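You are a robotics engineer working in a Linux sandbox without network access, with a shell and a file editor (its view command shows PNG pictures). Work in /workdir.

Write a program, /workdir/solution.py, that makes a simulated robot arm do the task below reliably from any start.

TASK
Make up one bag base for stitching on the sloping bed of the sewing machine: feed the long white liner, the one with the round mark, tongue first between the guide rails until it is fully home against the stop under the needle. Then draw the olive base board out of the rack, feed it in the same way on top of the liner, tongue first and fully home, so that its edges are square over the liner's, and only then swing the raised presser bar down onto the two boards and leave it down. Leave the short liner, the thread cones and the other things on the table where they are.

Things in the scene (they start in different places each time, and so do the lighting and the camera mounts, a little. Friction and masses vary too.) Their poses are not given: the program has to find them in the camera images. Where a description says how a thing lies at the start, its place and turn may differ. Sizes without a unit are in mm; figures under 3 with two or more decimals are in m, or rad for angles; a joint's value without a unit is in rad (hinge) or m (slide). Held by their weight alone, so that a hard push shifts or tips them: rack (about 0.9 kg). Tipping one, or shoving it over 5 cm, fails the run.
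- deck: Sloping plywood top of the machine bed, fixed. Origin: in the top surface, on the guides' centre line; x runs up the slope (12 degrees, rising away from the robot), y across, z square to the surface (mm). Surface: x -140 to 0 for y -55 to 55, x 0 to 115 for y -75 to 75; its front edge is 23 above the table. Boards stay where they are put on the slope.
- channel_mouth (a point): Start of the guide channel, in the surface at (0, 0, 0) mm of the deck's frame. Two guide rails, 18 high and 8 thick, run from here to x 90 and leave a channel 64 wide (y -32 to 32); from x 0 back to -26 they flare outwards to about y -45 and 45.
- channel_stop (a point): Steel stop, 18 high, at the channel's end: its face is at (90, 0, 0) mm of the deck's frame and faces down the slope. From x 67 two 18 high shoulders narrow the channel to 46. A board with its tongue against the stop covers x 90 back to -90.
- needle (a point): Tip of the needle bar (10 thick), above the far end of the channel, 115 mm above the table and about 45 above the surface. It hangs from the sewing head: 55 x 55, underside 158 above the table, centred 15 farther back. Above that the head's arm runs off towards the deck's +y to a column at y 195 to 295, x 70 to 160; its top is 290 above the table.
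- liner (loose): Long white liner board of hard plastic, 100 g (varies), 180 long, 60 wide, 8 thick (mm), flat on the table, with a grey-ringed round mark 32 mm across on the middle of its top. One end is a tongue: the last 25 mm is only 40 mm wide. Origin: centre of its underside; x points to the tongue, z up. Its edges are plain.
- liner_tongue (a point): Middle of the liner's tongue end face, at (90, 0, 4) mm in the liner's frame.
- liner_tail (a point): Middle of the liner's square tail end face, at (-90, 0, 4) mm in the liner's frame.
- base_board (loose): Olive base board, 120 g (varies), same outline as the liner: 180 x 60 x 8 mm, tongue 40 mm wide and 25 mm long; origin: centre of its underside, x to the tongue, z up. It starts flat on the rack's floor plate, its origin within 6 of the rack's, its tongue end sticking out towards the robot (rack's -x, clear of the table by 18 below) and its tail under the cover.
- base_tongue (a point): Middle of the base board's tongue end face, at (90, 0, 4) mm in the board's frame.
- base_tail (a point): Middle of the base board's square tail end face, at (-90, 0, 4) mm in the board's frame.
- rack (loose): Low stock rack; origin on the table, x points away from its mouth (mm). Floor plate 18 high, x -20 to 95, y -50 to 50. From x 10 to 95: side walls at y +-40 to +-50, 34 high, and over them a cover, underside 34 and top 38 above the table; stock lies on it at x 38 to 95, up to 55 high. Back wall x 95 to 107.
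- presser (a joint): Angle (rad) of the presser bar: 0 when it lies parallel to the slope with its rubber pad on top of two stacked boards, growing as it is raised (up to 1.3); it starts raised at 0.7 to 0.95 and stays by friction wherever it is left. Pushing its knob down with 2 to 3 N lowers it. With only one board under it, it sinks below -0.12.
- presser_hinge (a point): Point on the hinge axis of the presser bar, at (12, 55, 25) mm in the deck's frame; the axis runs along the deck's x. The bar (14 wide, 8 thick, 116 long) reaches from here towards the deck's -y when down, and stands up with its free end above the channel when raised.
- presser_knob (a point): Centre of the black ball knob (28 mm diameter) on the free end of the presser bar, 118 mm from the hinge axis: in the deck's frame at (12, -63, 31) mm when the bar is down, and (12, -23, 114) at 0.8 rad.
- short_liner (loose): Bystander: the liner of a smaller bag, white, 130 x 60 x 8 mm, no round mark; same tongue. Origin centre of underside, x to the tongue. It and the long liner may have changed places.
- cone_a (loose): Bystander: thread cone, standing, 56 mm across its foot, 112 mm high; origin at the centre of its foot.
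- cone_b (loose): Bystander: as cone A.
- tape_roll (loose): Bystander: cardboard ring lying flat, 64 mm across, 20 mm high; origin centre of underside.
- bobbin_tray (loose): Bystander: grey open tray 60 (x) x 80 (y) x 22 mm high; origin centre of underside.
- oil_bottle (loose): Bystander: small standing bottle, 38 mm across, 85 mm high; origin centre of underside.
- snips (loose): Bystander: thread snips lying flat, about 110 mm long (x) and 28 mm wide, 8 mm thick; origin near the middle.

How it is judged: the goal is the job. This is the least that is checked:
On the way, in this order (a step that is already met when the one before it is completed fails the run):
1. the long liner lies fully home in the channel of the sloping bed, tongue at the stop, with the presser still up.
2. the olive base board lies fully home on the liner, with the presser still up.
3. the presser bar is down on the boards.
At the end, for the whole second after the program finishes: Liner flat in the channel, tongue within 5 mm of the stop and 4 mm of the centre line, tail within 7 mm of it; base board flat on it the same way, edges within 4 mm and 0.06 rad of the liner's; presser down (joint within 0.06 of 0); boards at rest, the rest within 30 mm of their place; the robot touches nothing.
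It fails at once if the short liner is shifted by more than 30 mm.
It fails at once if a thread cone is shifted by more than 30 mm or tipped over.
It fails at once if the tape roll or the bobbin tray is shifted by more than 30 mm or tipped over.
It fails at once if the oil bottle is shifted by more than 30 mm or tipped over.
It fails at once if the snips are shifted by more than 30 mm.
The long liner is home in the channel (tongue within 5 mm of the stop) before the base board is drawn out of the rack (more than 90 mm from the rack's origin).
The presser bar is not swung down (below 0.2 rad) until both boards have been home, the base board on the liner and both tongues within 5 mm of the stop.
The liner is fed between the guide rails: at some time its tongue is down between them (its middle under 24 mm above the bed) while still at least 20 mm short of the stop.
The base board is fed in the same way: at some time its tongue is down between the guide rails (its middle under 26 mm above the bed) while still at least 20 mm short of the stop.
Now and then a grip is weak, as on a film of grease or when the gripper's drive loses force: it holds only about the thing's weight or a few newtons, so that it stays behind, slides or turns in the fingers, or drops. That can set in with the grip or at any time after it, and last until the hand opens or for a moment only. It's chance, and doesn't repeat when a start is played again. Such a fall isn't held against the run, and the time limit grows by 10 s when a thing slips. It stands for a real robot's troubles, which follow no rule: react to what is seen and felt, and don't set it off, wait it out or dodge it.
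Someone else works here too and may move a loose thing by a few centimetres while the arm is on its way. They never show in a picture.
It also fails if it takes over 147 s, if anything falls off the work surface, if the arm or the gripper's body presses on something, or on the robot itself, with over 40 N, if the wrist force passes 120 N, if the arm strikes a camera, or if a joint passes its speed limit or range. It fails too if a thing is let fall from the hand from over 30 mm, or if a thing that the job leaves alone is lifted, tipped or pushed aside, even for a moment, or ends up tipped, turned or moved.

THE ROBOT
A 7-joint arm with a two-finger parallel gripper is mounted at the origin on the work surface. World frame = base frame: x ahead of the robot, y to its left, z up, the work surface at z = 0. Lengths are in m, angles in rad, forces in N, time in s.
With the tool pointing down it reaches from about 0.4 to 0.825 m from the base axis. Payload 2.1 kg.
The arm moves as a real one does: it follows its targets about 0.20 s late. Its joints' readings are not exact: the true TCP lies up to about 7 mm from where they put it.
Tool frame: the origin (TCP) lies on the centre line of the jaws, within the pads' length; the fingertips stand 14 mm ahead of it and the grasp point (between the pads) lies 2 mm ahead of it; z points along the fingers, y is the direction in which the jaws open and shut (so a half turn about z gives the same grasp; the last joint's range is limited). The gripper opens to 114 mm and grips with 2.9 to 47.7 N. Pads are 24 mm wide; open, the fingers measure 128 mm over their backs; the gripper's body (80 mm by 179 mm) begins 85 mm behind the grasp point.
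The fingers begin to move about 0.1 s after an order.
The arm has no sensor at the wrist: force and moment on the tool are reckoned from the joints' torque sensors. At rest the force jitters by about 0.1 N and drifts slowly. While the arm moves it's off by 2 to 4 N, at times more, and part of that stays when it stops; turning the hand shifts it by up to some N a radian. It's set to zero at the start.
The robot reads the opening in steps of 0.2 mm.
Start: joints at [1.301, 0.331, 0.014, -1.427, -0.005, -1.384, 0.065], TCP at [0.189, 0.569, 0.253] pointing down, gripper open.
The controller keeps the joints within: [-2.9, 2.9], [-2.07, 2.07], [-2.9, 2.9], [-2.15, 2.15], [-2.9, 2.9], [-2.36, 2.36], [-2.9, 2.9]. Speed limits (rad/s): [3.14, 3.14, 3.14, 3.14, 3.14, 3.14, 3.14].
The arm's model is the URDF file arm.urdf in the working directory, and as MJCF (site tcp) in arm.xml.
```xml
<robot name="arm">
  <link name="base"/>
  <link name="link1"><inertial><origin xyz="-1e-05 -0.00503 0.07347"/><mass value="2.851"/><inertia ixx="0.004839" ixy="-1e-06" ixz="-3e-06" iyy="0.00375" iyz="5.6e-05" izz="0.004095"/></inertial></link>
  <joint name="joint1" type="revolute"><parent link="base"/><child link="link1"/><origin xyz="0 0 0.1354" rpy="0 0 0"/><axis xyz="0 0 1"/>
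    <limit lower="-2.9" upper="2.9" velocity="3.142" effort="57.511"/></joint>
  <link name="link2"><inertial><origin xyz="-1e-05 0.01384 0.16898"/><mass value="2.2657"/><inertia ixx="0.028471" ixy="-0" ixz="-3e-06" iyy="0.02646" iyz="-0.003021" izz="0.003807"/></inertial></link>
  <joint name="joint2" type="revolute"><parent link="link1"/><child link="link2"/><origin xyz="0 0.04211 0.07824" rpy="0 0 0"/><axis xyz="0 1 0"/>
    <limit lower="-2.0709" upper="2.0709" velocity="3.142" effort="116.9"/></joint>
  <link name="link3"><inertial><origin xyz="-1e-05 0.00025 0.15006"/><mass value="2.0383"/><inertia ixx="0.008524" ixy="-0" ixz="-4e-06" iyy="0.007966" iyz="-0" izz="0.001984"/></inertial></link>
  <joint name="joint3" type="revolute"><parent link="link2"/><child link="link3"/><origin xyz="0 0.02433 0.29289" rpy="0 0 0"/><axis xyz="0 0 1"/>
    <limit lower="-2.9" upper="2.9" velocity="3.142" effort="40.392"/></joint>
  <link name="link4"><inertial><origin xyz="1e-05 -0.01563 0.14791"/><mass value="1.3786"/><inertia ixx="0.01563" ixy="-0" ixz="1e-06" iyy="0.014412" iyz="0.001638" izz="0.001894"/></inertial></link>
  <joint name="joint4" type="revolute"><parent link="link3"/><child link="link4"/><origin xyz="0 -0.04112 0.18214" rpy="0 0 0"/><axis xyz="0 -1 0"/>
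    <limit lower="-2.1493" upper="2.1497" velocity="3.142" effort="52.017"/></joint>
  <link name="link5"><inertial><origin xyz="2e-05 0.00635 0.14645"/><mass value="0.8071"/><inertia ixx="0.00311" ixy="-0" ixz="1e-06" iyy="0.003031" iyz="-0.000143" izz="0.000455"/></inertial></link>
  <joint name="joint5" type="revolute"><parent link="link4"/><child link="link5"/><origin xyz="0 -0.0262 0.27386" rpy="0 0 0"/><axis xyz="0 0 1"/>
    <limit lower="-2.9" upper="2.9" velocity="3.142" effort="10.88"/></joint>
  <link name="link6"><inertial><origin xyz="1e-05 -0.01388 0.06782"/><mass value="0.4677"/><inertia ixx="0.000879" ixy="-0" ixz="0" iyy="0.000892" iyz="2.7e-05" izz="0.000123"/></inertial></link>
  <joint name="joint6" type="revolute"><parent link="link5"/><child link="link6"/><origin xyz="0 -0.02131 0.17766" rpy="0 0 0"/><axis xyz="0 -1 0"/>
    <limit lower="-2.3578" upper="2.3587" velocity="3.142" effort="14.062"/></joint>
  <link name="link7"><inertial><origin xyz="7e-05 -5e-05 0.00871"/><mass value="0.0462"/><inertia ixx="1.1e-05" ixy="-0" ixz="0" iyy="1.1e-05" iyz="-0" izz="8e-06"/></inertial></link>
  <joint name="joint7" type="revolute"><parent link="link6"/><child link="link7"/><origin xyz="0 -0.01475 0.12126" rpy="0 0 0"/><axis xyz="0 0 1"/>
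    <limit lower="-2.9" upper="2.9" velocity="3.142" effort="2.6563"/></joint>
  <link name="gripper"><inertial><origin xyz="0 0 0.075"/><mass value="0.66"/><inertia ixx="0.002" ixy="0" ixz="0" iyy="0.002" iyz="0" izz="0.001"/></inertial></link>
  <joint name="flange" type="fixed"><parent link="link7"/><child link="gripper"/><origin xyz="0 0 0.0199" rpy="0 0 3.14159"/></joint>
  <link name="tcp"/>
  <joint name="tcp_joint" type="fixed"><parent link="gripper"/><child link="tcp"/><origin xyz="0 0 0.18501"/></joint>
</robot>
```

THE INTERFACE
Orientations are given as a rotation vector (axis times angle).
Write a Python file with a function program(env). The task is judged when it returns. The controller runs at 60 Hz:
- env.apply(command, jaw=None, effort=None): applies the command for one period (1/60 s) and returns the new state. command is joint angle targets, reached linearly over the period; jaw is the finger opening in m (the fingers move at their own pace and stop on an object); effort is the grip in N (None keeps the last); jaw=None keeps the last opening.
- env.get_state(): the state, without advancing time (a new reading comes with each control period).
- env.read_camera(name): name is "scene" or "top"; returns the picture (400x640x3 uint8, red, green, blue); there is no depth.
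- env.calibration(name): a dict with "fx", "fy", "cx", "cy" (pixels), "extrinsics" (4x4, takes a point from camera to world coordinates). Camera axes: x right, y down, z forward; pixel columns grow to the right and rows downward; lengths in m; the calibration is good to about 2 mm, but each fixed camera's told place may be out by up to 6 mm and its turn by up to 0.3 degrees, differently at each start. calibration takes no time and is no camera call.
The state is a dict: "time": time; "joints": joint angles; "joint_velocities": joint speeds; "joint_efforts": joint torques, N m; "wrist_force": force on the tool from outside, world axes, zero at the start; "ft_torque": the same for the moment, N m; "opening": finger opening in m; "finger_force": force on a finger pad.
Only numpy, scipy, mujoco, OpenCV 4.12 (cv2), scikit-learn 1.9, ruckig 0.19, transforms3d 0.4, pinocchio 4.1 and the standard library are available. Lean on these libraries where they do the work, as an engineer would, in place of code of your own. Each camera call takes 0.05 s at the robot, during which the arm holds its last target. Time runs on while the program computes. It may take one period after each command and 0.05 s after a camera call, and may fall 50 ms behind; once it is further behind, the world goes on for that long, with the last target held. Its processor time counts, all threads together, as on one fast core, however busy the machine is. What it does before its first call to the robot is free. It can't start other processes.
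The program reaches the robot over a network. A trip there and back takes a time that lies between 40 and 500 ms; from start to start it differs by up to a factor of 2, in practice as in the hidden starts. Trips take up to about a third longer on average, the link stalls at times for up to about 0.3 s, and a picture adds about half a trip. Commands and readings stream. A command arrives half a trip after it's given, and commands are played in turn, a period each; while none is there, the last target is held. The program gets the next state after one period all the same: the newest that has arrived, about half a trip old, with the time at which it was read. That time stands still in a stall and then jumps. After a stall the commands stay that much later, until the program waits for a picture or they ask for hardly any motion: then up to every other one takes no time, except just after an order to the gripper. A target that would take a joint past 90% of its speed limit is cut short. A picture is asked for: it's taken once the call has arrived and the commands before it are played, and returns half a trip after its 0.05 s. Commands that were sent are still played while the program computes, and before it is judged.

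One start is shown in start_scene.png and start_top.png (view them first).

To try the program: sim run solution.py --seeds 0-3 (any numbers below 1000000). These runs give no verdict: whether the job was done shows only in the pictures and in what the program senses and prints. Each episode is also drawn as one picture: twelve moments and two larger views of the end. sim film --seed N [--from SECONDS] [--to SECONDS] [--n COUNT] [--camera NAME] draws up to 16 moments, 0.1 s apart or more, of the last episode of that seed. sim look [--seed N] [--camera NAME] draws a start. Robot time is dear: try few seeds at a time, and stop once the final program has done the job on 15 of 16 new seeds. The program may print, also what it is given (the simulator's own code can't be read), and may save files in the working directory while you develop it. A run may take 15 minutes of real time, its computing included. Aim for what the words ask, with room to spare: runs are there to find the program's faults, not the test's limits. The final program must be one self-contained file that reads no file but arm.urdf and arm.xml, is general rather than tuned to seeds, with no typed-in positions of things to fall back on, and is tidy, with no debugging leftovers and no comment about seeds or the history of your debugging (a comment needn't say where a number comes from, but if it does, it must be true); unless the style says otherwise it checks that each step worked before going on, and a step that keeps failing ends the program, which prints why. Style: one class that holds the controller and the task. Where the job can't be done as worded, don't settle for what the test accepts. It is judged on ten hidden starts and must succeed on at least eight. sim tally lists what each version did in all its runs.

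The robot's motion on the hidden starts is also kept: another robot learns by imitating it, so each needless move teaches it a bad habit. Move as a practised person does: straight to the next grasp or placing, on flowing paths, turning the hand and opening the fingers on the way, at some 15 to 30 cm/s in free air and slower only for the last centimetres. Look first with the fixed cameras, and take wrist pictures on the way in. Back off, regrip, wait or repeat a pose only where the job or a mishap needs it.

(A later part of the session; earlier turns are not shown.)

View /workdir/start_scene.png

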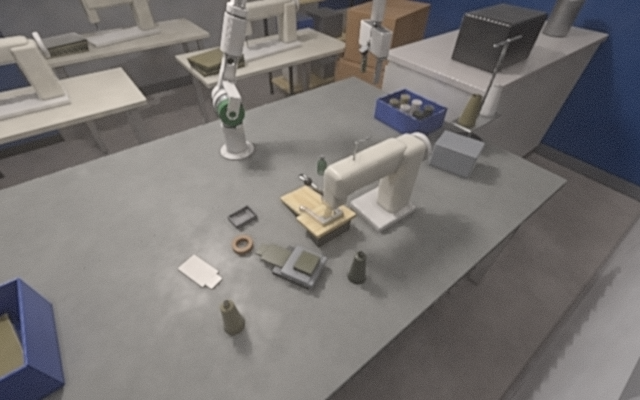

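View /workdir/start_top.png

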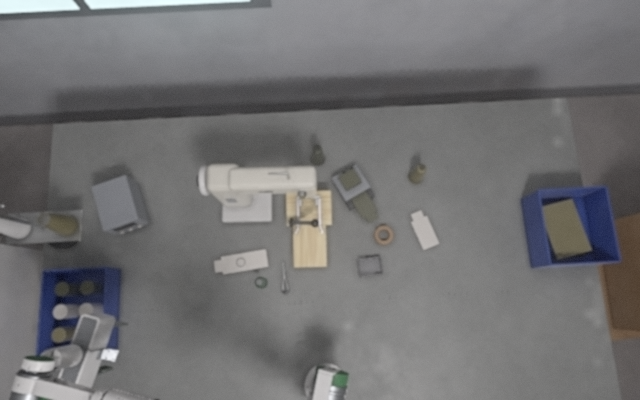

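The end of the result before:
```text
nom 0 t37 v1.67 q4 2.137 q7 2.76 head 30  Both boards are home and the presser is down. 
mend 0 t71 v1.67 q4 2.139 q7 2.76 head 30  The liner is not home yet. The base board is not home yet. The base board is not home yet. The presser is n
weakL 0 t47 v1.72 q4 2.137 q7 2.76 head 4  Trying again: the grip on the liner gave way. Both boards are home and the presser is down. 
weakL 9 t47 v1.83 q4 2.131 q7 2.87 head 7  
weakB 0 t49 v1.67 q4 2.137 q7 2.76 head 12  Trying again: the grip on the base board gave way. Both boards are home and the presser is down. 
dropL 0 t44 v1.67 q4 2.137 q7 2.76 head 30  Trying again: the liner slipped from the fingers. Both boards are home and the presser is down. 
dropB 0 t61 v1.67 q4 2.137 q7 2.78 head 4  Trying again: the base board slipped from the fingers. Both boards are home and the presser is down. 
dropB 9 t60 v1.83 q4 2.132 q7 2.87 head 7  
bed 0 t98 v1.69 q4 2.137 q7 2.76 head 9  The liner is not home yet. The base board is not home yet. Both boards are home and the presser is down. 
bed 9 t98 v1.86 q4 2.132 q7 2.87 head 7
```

```bash
cd /workdir && cat > mkfault.sh <<'E'
#!/bin/bash
# step, delay, kind (weak|drop)
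cat > fault.py <<P

_F=dict(on=0)
def FAULT(s):
    if _F["on"]==0 and s.step=="$1" and len(s.log)-s.t0>$2*60: _F.update(on=1,n=len(s.log)); print(" FAULT $3 at",s.m.pose*_K)
    if _F["on"]==1 and s.jaw>0: _F["on"]=2
    if _F["on"]==1: return (0.066,s.eff) if "$3"=="drop" and len(s.log)-_F["n"]<20 else (s.jaw,2.9 if "$3"=="weak" else s.eff)
    return s.jaw,s.eff
P
./mkdev.sh fault.py
E
chmod +x mkfault.sh; ./mkdev.sh; sim run dev.py --seeds 3; sim tally | tail -2 | head -1; ./mkfault.sh "carry liner" 1.6 weak; sim run dev.py --seeds 11; sim tally | tail -2 | head -1
```

```text
seed 3: ran (49.06 s, 0.31 s of it while the program computed)
  peaks (forces smoothed over 0.04 s; joint_speed as a share of its limit): {'wrist_N': 17.25, 'joint_speed': 0.44}; upsets: ['liner was moved 25 mm at 5.2 s']
  printed:
     1.2 presser 0.86
     1.2 pic 1 top white [ -68.5 -453.1   88.9] 1.00
     1.2 pic 1 top olive [  14.  -278.5  175.4] 0.98
     6.6 pic 2 scene white [22.5 12.3 -0.1] 1.00
     9.8 gripped table -64 z1.7 open 60.4
     9.8 bottle [-202.3   45.4] swing 0.0 z 94 past 7
     14.5 pic 3 scene white [-0.3  3.2  3.6] 0.87
     19.3 stop at 90.3 left -1.7
     23.2 pic 4 scene olive [ 0.4 -0.7 -1.1] 0.95
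     23.2 pic 4 scene pale [18.   0.2  0. ] 1.00
     23.2 tail -92.0
     25.1 gripped rack 16 z1.7 open 59.5
     25.1 bottle [-202.3   45.4] swing 4.4 z 28 past 7
     29.9 pic 5 scene olive [-2.   0.8  0.8] 0.75
     37.4 push from -155 True -0.5
     41.1 pic 6 scene drab [22.7 -3.2  0. ] 1.00
     41.1 tail -87.3
     45.4 presser -0.00
     45.4 pressed 8.3 N at [ 0.3 -1.5 -3.4]
    Both boards are home and the presser is down.
    FINAL t=45.4 tail x -92.4 y 0.8 q 0.97 presser 0.06
    runs/r2269202.pkl deck [561.3 193.7   2. ] qmax [214. 277.]
seed 3 drawn, picture: /workdir/pics/film_41_3.png
1 run
version 14, dev.py: 1 runs, on seeds 3; peak wrist force 17 N, highest fall 0 mm, largest shift of a thing to be left alone 0 mm
seed 11: ran (60.08 s, 0.28 s of it while the program computed)
  peaks (forces smoothed over 0.04 s; joint_speed as a share of its limit): {'wrist_N': 20.7, 'joint_speed': 0.55}
  printed:
     1.0 presser 0.74
     1.0 pic 1 top white [  23.3 -393.3 -115.6] 1.00
     1.0 pic 1 top olive [ 81.2 -85.9 165.1] 0.86
     5.9 pic 2 scene white [-4.1  1.5 -0.1] 0.98
     8.9 gripped table -64 z1.7 open 59.7
     8.9 bottle [-211.3   -5.1] swing 0.0 z 94 past -2
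     FAULT weak at [ 427.7 -132.1  124.4  -80.3    0.     0. ]
    Trying again: the grip on the liner gave way.
     18.2 pic 3 scene white [-1.7 -2.4  0.4] 1.00
     20.2 gripped table -64 z1.7 open 59.5
     20.2 bottle [-211.3   -5.1] swing 0.0 z 94 past -2
     24.5 pic 4 scene white [-0.1 -3.1  1.7] 0.92
     29.6 stop at 93.4 left -3.3
     33.5 pic 5 scene olive [-2.9 -2.1  0.1] 0.91
     33.5 pic 5 scene pale [21.5  1.9  0. ] 1.00
     33.5 tail -88.5
     35.5 gripped rack 16 z1.7 open 59.5
     35.5 bottle [-211.3   -5.1] swing -14.8 z 28 past -2
     40.6 pic 6 scene olive [-15.   -0.5   0.8] 0.72
     48.5 push from -161 True 1.5
     52.0 pic 7 scene drab [24.6  0.9  0. ] 1.00
     52.0 tail -85.4
     56.6 presser -0.02
     56.6 pressed 9.2 N at [ 0.6 -1.1 -3.4]
    Both boards are home and the presser is down.
    FINAL t=56.6 tail x -90.5 y 0.4 q 1.00 presser -0.02
    runs/r2270291.pkl deck [568.6 177.5 -10.4] qmax [215. 286.]
seed 11 drawn, picture: /workdir/pics/film_42_11.png
1 run
version 15, dev.py: 1 runs, on seeds 11; peak wrist force 21 N, highest fall 0 mm, largest shift of a thing to be left alone 0 mm
```

```bash
cd /workdir && ./mkfault.sh "carry liner" 1.5 drop; cp dev.py fa.py; ./mkfault.sh "carry base board" 0.75 drop; cp dev.py fb.py;  ./mkfault.sh "feed liner" 0.0 drop; cp dev.py fc.py; ./mkfault.sh "carry base board" 2.0 drop; cp dev.py fd.py; (sim run fa.py --seeds 4 > a.txt; sim run fb.py --seeds 5 > b.txt; sim run fc.py --seeds 10 > c.txt; sim run fd.py --seeds 6 > d.txt); cat a.txt b.txt c.txt d.txt | grep -v "bottle\|presser 0\|1 run"; sim tally | tail -5
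```

```text
seed 4: ran (56.55 s, 0.36 s of it while the program computed)
  peaks (forces smoothed over 0.04 s; joint_speed as a share of its limit): {'wrist_N': 15.43, 'joint_speed': 0.57}
  printed:
     1.0 pic 1 top white [ -97.8 -292.7 -168.7] 1.00
     1.0 pic 1 top olive [  52.1 -119.9  159.3] 0.93
     5.5 pic 2 scene white [-2.5  4.8  0.3] 0.96
     8.6 gripped table -64 z1.4 open 59.8
     FAULT drop at [ 467.6  -54.6  124.2 -131.     0.     0. ]
    Trying again: the liner slipped from the fingers.
     14.8 pic 3 top pale [-29.2   4.    0. ] 0.33
     14.8 tail None
     14.8 pic 3 top white [-121.2  -82.7 -116.4] 1.00
     14.8 pic 3 top white [ 29.3 -24.8   2.4] 0.71
     14.8 pic 3 top pale [  26.6  -25.6 -178.9] 0.57
     15.5 relocated None table [ 418.8  -82.7    0.  -116.4    0.     0. ]
     18.9 pic 5 scene white [1.7 2.  0.3] 1.00
     20.8 gripped table -64 z1.4 open 59.8
     24.2 pic 6 scene white [ 0.6  7.5 -0.5] 0.84
     28.5 stop at 96.2 left -0.8
     32.5 pic 7 scene olive [-3.7  1.7 -0.4] 0.95
     32.5 pic 7 scene pale [20.1 -1.4  0. ] 0.97
     32.5 tail -89.9
     34.3 gripped rack 16 z1.4 open 59.7
     39.2 pic 8 scene olive [-22.7   3.3   1.9] 0.78
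     45.3 push from -167 True -0.5
     48.9 pic 9 scene drab [22.9 -2.5  0. ] 1.00
     48.9 tail -87.1
     53.1 presser -0.02
     53.1 pressed 6.5 N at [-0.2  0.3 -2.5]
    Both boards are home and the presser is down.
    FINAL t=53.1 tail x -90.6 y -2.3 q 1.00 presser -0.04
    runs/r2271222.pkl deck [623.6 206.2  -9.6] qmax [209. 285.]
seed 4 drawn, picture: /workdir/pics/film_43_4.png
seed 5: ran (77.07 s, 0.59 s of it while the program computed)
  peaks (forces smoothed over 0.04 s; joint_speed as a share of its limit): {'wrist_N': 17.57, 'joint_speed': 0.55}
  printed:
     1.2 pic 1 top white [  3.3 324.5 173.1] 1.00
     1.2 pic 1 top olive [  -7.3 -186.6  155. ] 0.98
     4.4 pic 2 top white [-0.4  0.  -0. ] 1.00
     7.8 gripped table -64 z1.7 open 59.8
     12.1 pic 3 scene white [-6.7  7.   0.5] 0.83
     15.9 stop at 89.1 left 0.6
     19.7 pic 4 scene olive [-3.3  1.5 -0. ] 0.95
     19.7 pic 4 scene pale [19.3 -3.7  0. ] 1.00
     19.7 tail -90.7
     21.7 gripped rack 16 z1.7 open 59.7
     FAULT drop at [ 455.6 -155.5   29.6  154.9    4.9    0. ]
    Trying again: the base board slipped from the fingers.
     28.1 pic 5 top drab [ 11.1 -11.2   0. ] 0.67
     28.1 tail None
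     28.1 pic 5 top olive [ -73.7 -161.3  154.3] 0.78
     28.1 pic 5 top olive [27.   0.2 -0.6] 0.89
     28.1 relocated None half drawn [ 474.3 -164.6   11.8  154.3   -7.5    0. ]
     32.4 pic 6 scene olive [-36.4   0.7   2.9] 0.59
    Trying again: the base board is not where it was.
     36.9 pic 7 top drab [ 11.3 -11.    0. ] 0.64
     36.9 tail None
     36.9 pic 7 top olive [ -73.4 -162.4  154.7] 0.82
     36.9 pic 7 top olive [27.2  0.8 -1.3] 0.89
     36.9 relocated None half drawn [ 473.9 -165.    11.8  153.6   -7.5    0. ]
     41.3 pic 8 scene olive [-12.5   2.3  -1.1] 0.71
     43.3 gripped half drawn -38 z1.7 open 59.7
     48.0 pic 9 scene olive [-17.1   1.6  11.4] 0.57
    Trying again: the base board has turned or slid in the fingers.
     55.3 pic 10 top olive [12.7 -0.6 -0.8] 0.93
     57.4 gripped table -64 z1.7 open 59.5
     61.6 pic 11 scene olive [-8.4  1.8  0.8] 0.81
     65.2 stop at 85.0 left -0.1
     68.7 pic 12 scene drab [23.2 -3.6  0. ] 0.97
     68.7 tail -86.8
     73.3 presser -0.04
     73.3 pressed 8.0 N at [-0.1 -0.6 -4. ]
    Both boards are home and the presser is down.
    FINAL t=73.3 tail x -90.9 y -4.8 q 0.44 presser -0.18
    runs/r2272369.pkl deck [615.6  14.7  -5. ] qmax [213. 287.]
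seed 5 drawn, picture: /workdir/pics/film_44_5.png
seed 10: ran (54.43 s, 0.27 s of it while the program computed)
  peaks (forces smoothed over 0.04 s; joint_speed as a share of its limit): {'wrist_N': 18.8, 'joint_speed': 0.56}
  printed:
     1.3 pic 1 top white [-153.7 -417.1  107.9] 1.00
     1.3 pic 1 top olive [  59.1 -199.9 -171.2] 1.00
     6.9 pic 2 scene white [-3.9 -0.7 -0. ] 1.00
     10.4 gripped table -64 z1.4 open 60.4
     15.1 pic 3 scene white [-4.3 14.   2.9] 0.91
     FAULT drop at [393.4  97.3  74.5  -7.9   0.4   0. ]
     17.1 stop at -8.7 left -0.1
    Trying again: the liner slipped from the fingers.
     21.2 pic 4 top pale [-7.5 14.  -0. ] 0.72
     21.2 tail -117.5
     21.2 relocated -0.11745842065104387 unknown [548.8  78.9  46.4  -7.9  12.    0. ]
     28.5 push from -117 False 0.0
     32.0 pic 5 scene olive [-2.4  1.5  0.9] 0.89
     32.0 pic 5 scene pale [-11.9   0.2  -0. ] 0.75
     32.0 tail -121.9
    The liner is not home yet.
     38.8 push from -122 False 0.0
     42.2 pic 6 scene olive [-1.3 -0.5  0.6] 0.95
     42.2 pic 6 scene pale [-15.6  -0.9  -0. ] 0.75
     42.2 tail -125.6
    The liner is not home yet.
     49.0 push from -126 False 0.0
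     52.7 pic 7 scene olive [-0.1  0.3 -0.8] 0.81
     52.7 pic 7 scene pale [-15.7  -0.6  -0. ] 0.72
     52.7 tail -125.7
    The liner is not home yet.
    Stopped: the liner would not go home in 4 tries
    runs/r2273358.pkl deck [573.5  61.4  -7.9] qmax [225. 267.]
seed 10 drawn, picture: /workdir/pics/film_45_10.png
seed 6: ran (69.4 s, 0.35 s of it while the program computed)
  peaks (forces smoothed over 0.04 s; joint_speed as a share of its limit): {'wrist_N': 20.73, 'joint_speed': 0.53}
  printed:
     1.4 pic 1 top white [ 26.6 266.5 -86.9] 1.00
     1.4 pic 1 top olive [ 105.3 -207.3  177.6] 1.00
     4.5 pic 2 top white [ 0.2 -0.  -0.1] 1.00
     7.8 gripped table -64 z1.6 open 59.7
     11.6 pic 3 scene white [ 2.8  7.1 -0. ] 0.84
     15.6 stop at 90.0 left 0.4
     19.6 pic 4 scene olive [ 1.7 -0.5 -0.4] 0.73
     19.6 pic 4 scene pale [18.3 -0.4  0. ] 0.94
     19.6 tail -91.7
     21.7 gripped rack 16 z1.6 open 59.7
     FAULT drop at [ 512.5 -112.8  124.2 -111.2    0.     0. ]
    Trying again: the base board slipped from the fingers.
     29.3 pic 5 top drab [11.   6.1  0. ] 0.56
     29.3 tail None
     29.3 pic 5 top olive [ -25.4  -98.2 -106.4] 0.87
     29.3 pic 5 top olive [ 58.3 -28.8 -25.6] 0.36
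     29.3 pic 5 top olive [-38.3 -38.   93. ] 0.30
     29.3 pic 5 top drab [-61.8 -58.6 160.7] 0.35
     30.2 relocated None askew [ 512.6  -97.    15.1 -105.    -9.5    0. ]
     34.2 pic 7 scene olive [ 0.4 -2.6  0.4] 0.82
     39.2 gripped askew 0 z1.6 open 59.0
     47.0 pic 8 top olive [-1.5  3.6 -0. ] 0.96
     49.7 gripped table -64 z1.6 open 59.7
     53.3 pic 9 scene olive [-0.6 -3.5 -0.2] 0.95
     57.1 stop at 88.7 left 0.7
     60.7 pic 10 scene drab [20.5 -1.9  0. ] 1.00
     60.7 tail -89.5
     65.6 presser -0.02
     65.6 pressed 9.2 N at [-0.2 -0.4 -3.5]
    Both boards are home and the presser is down.
    runs/r2274637.pkl deck [636.3  25.4  -2.5] qmax [213. 281.]
seed 6 drawn, picture: /workdir/pics/film_46_6.png
version 16, fa.py: 1 runs, on seeds 4; peak wrist force 15 N, highest fall 85 mm, largest shift of a thing to be left alone 0 mm
version 17, fb.py: 1 runs, on seeds 5; peak wrist force 18 N, highest fall 4 mm, largest shift of a thing to be left alone 0 mm
version 18, fc.py: 1 runs, on seeds 10; peak wrist force 19 N, highest fall 15 mm, largest shift of a thing to be left alone 0 mm
version 19, fd.py: 1 runs, on seeds 6; peak wrist force 21 N, highest fall 64 mm, largest shift of a thing to be left alone 0 mm
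The program as it stands hasn't run.
```

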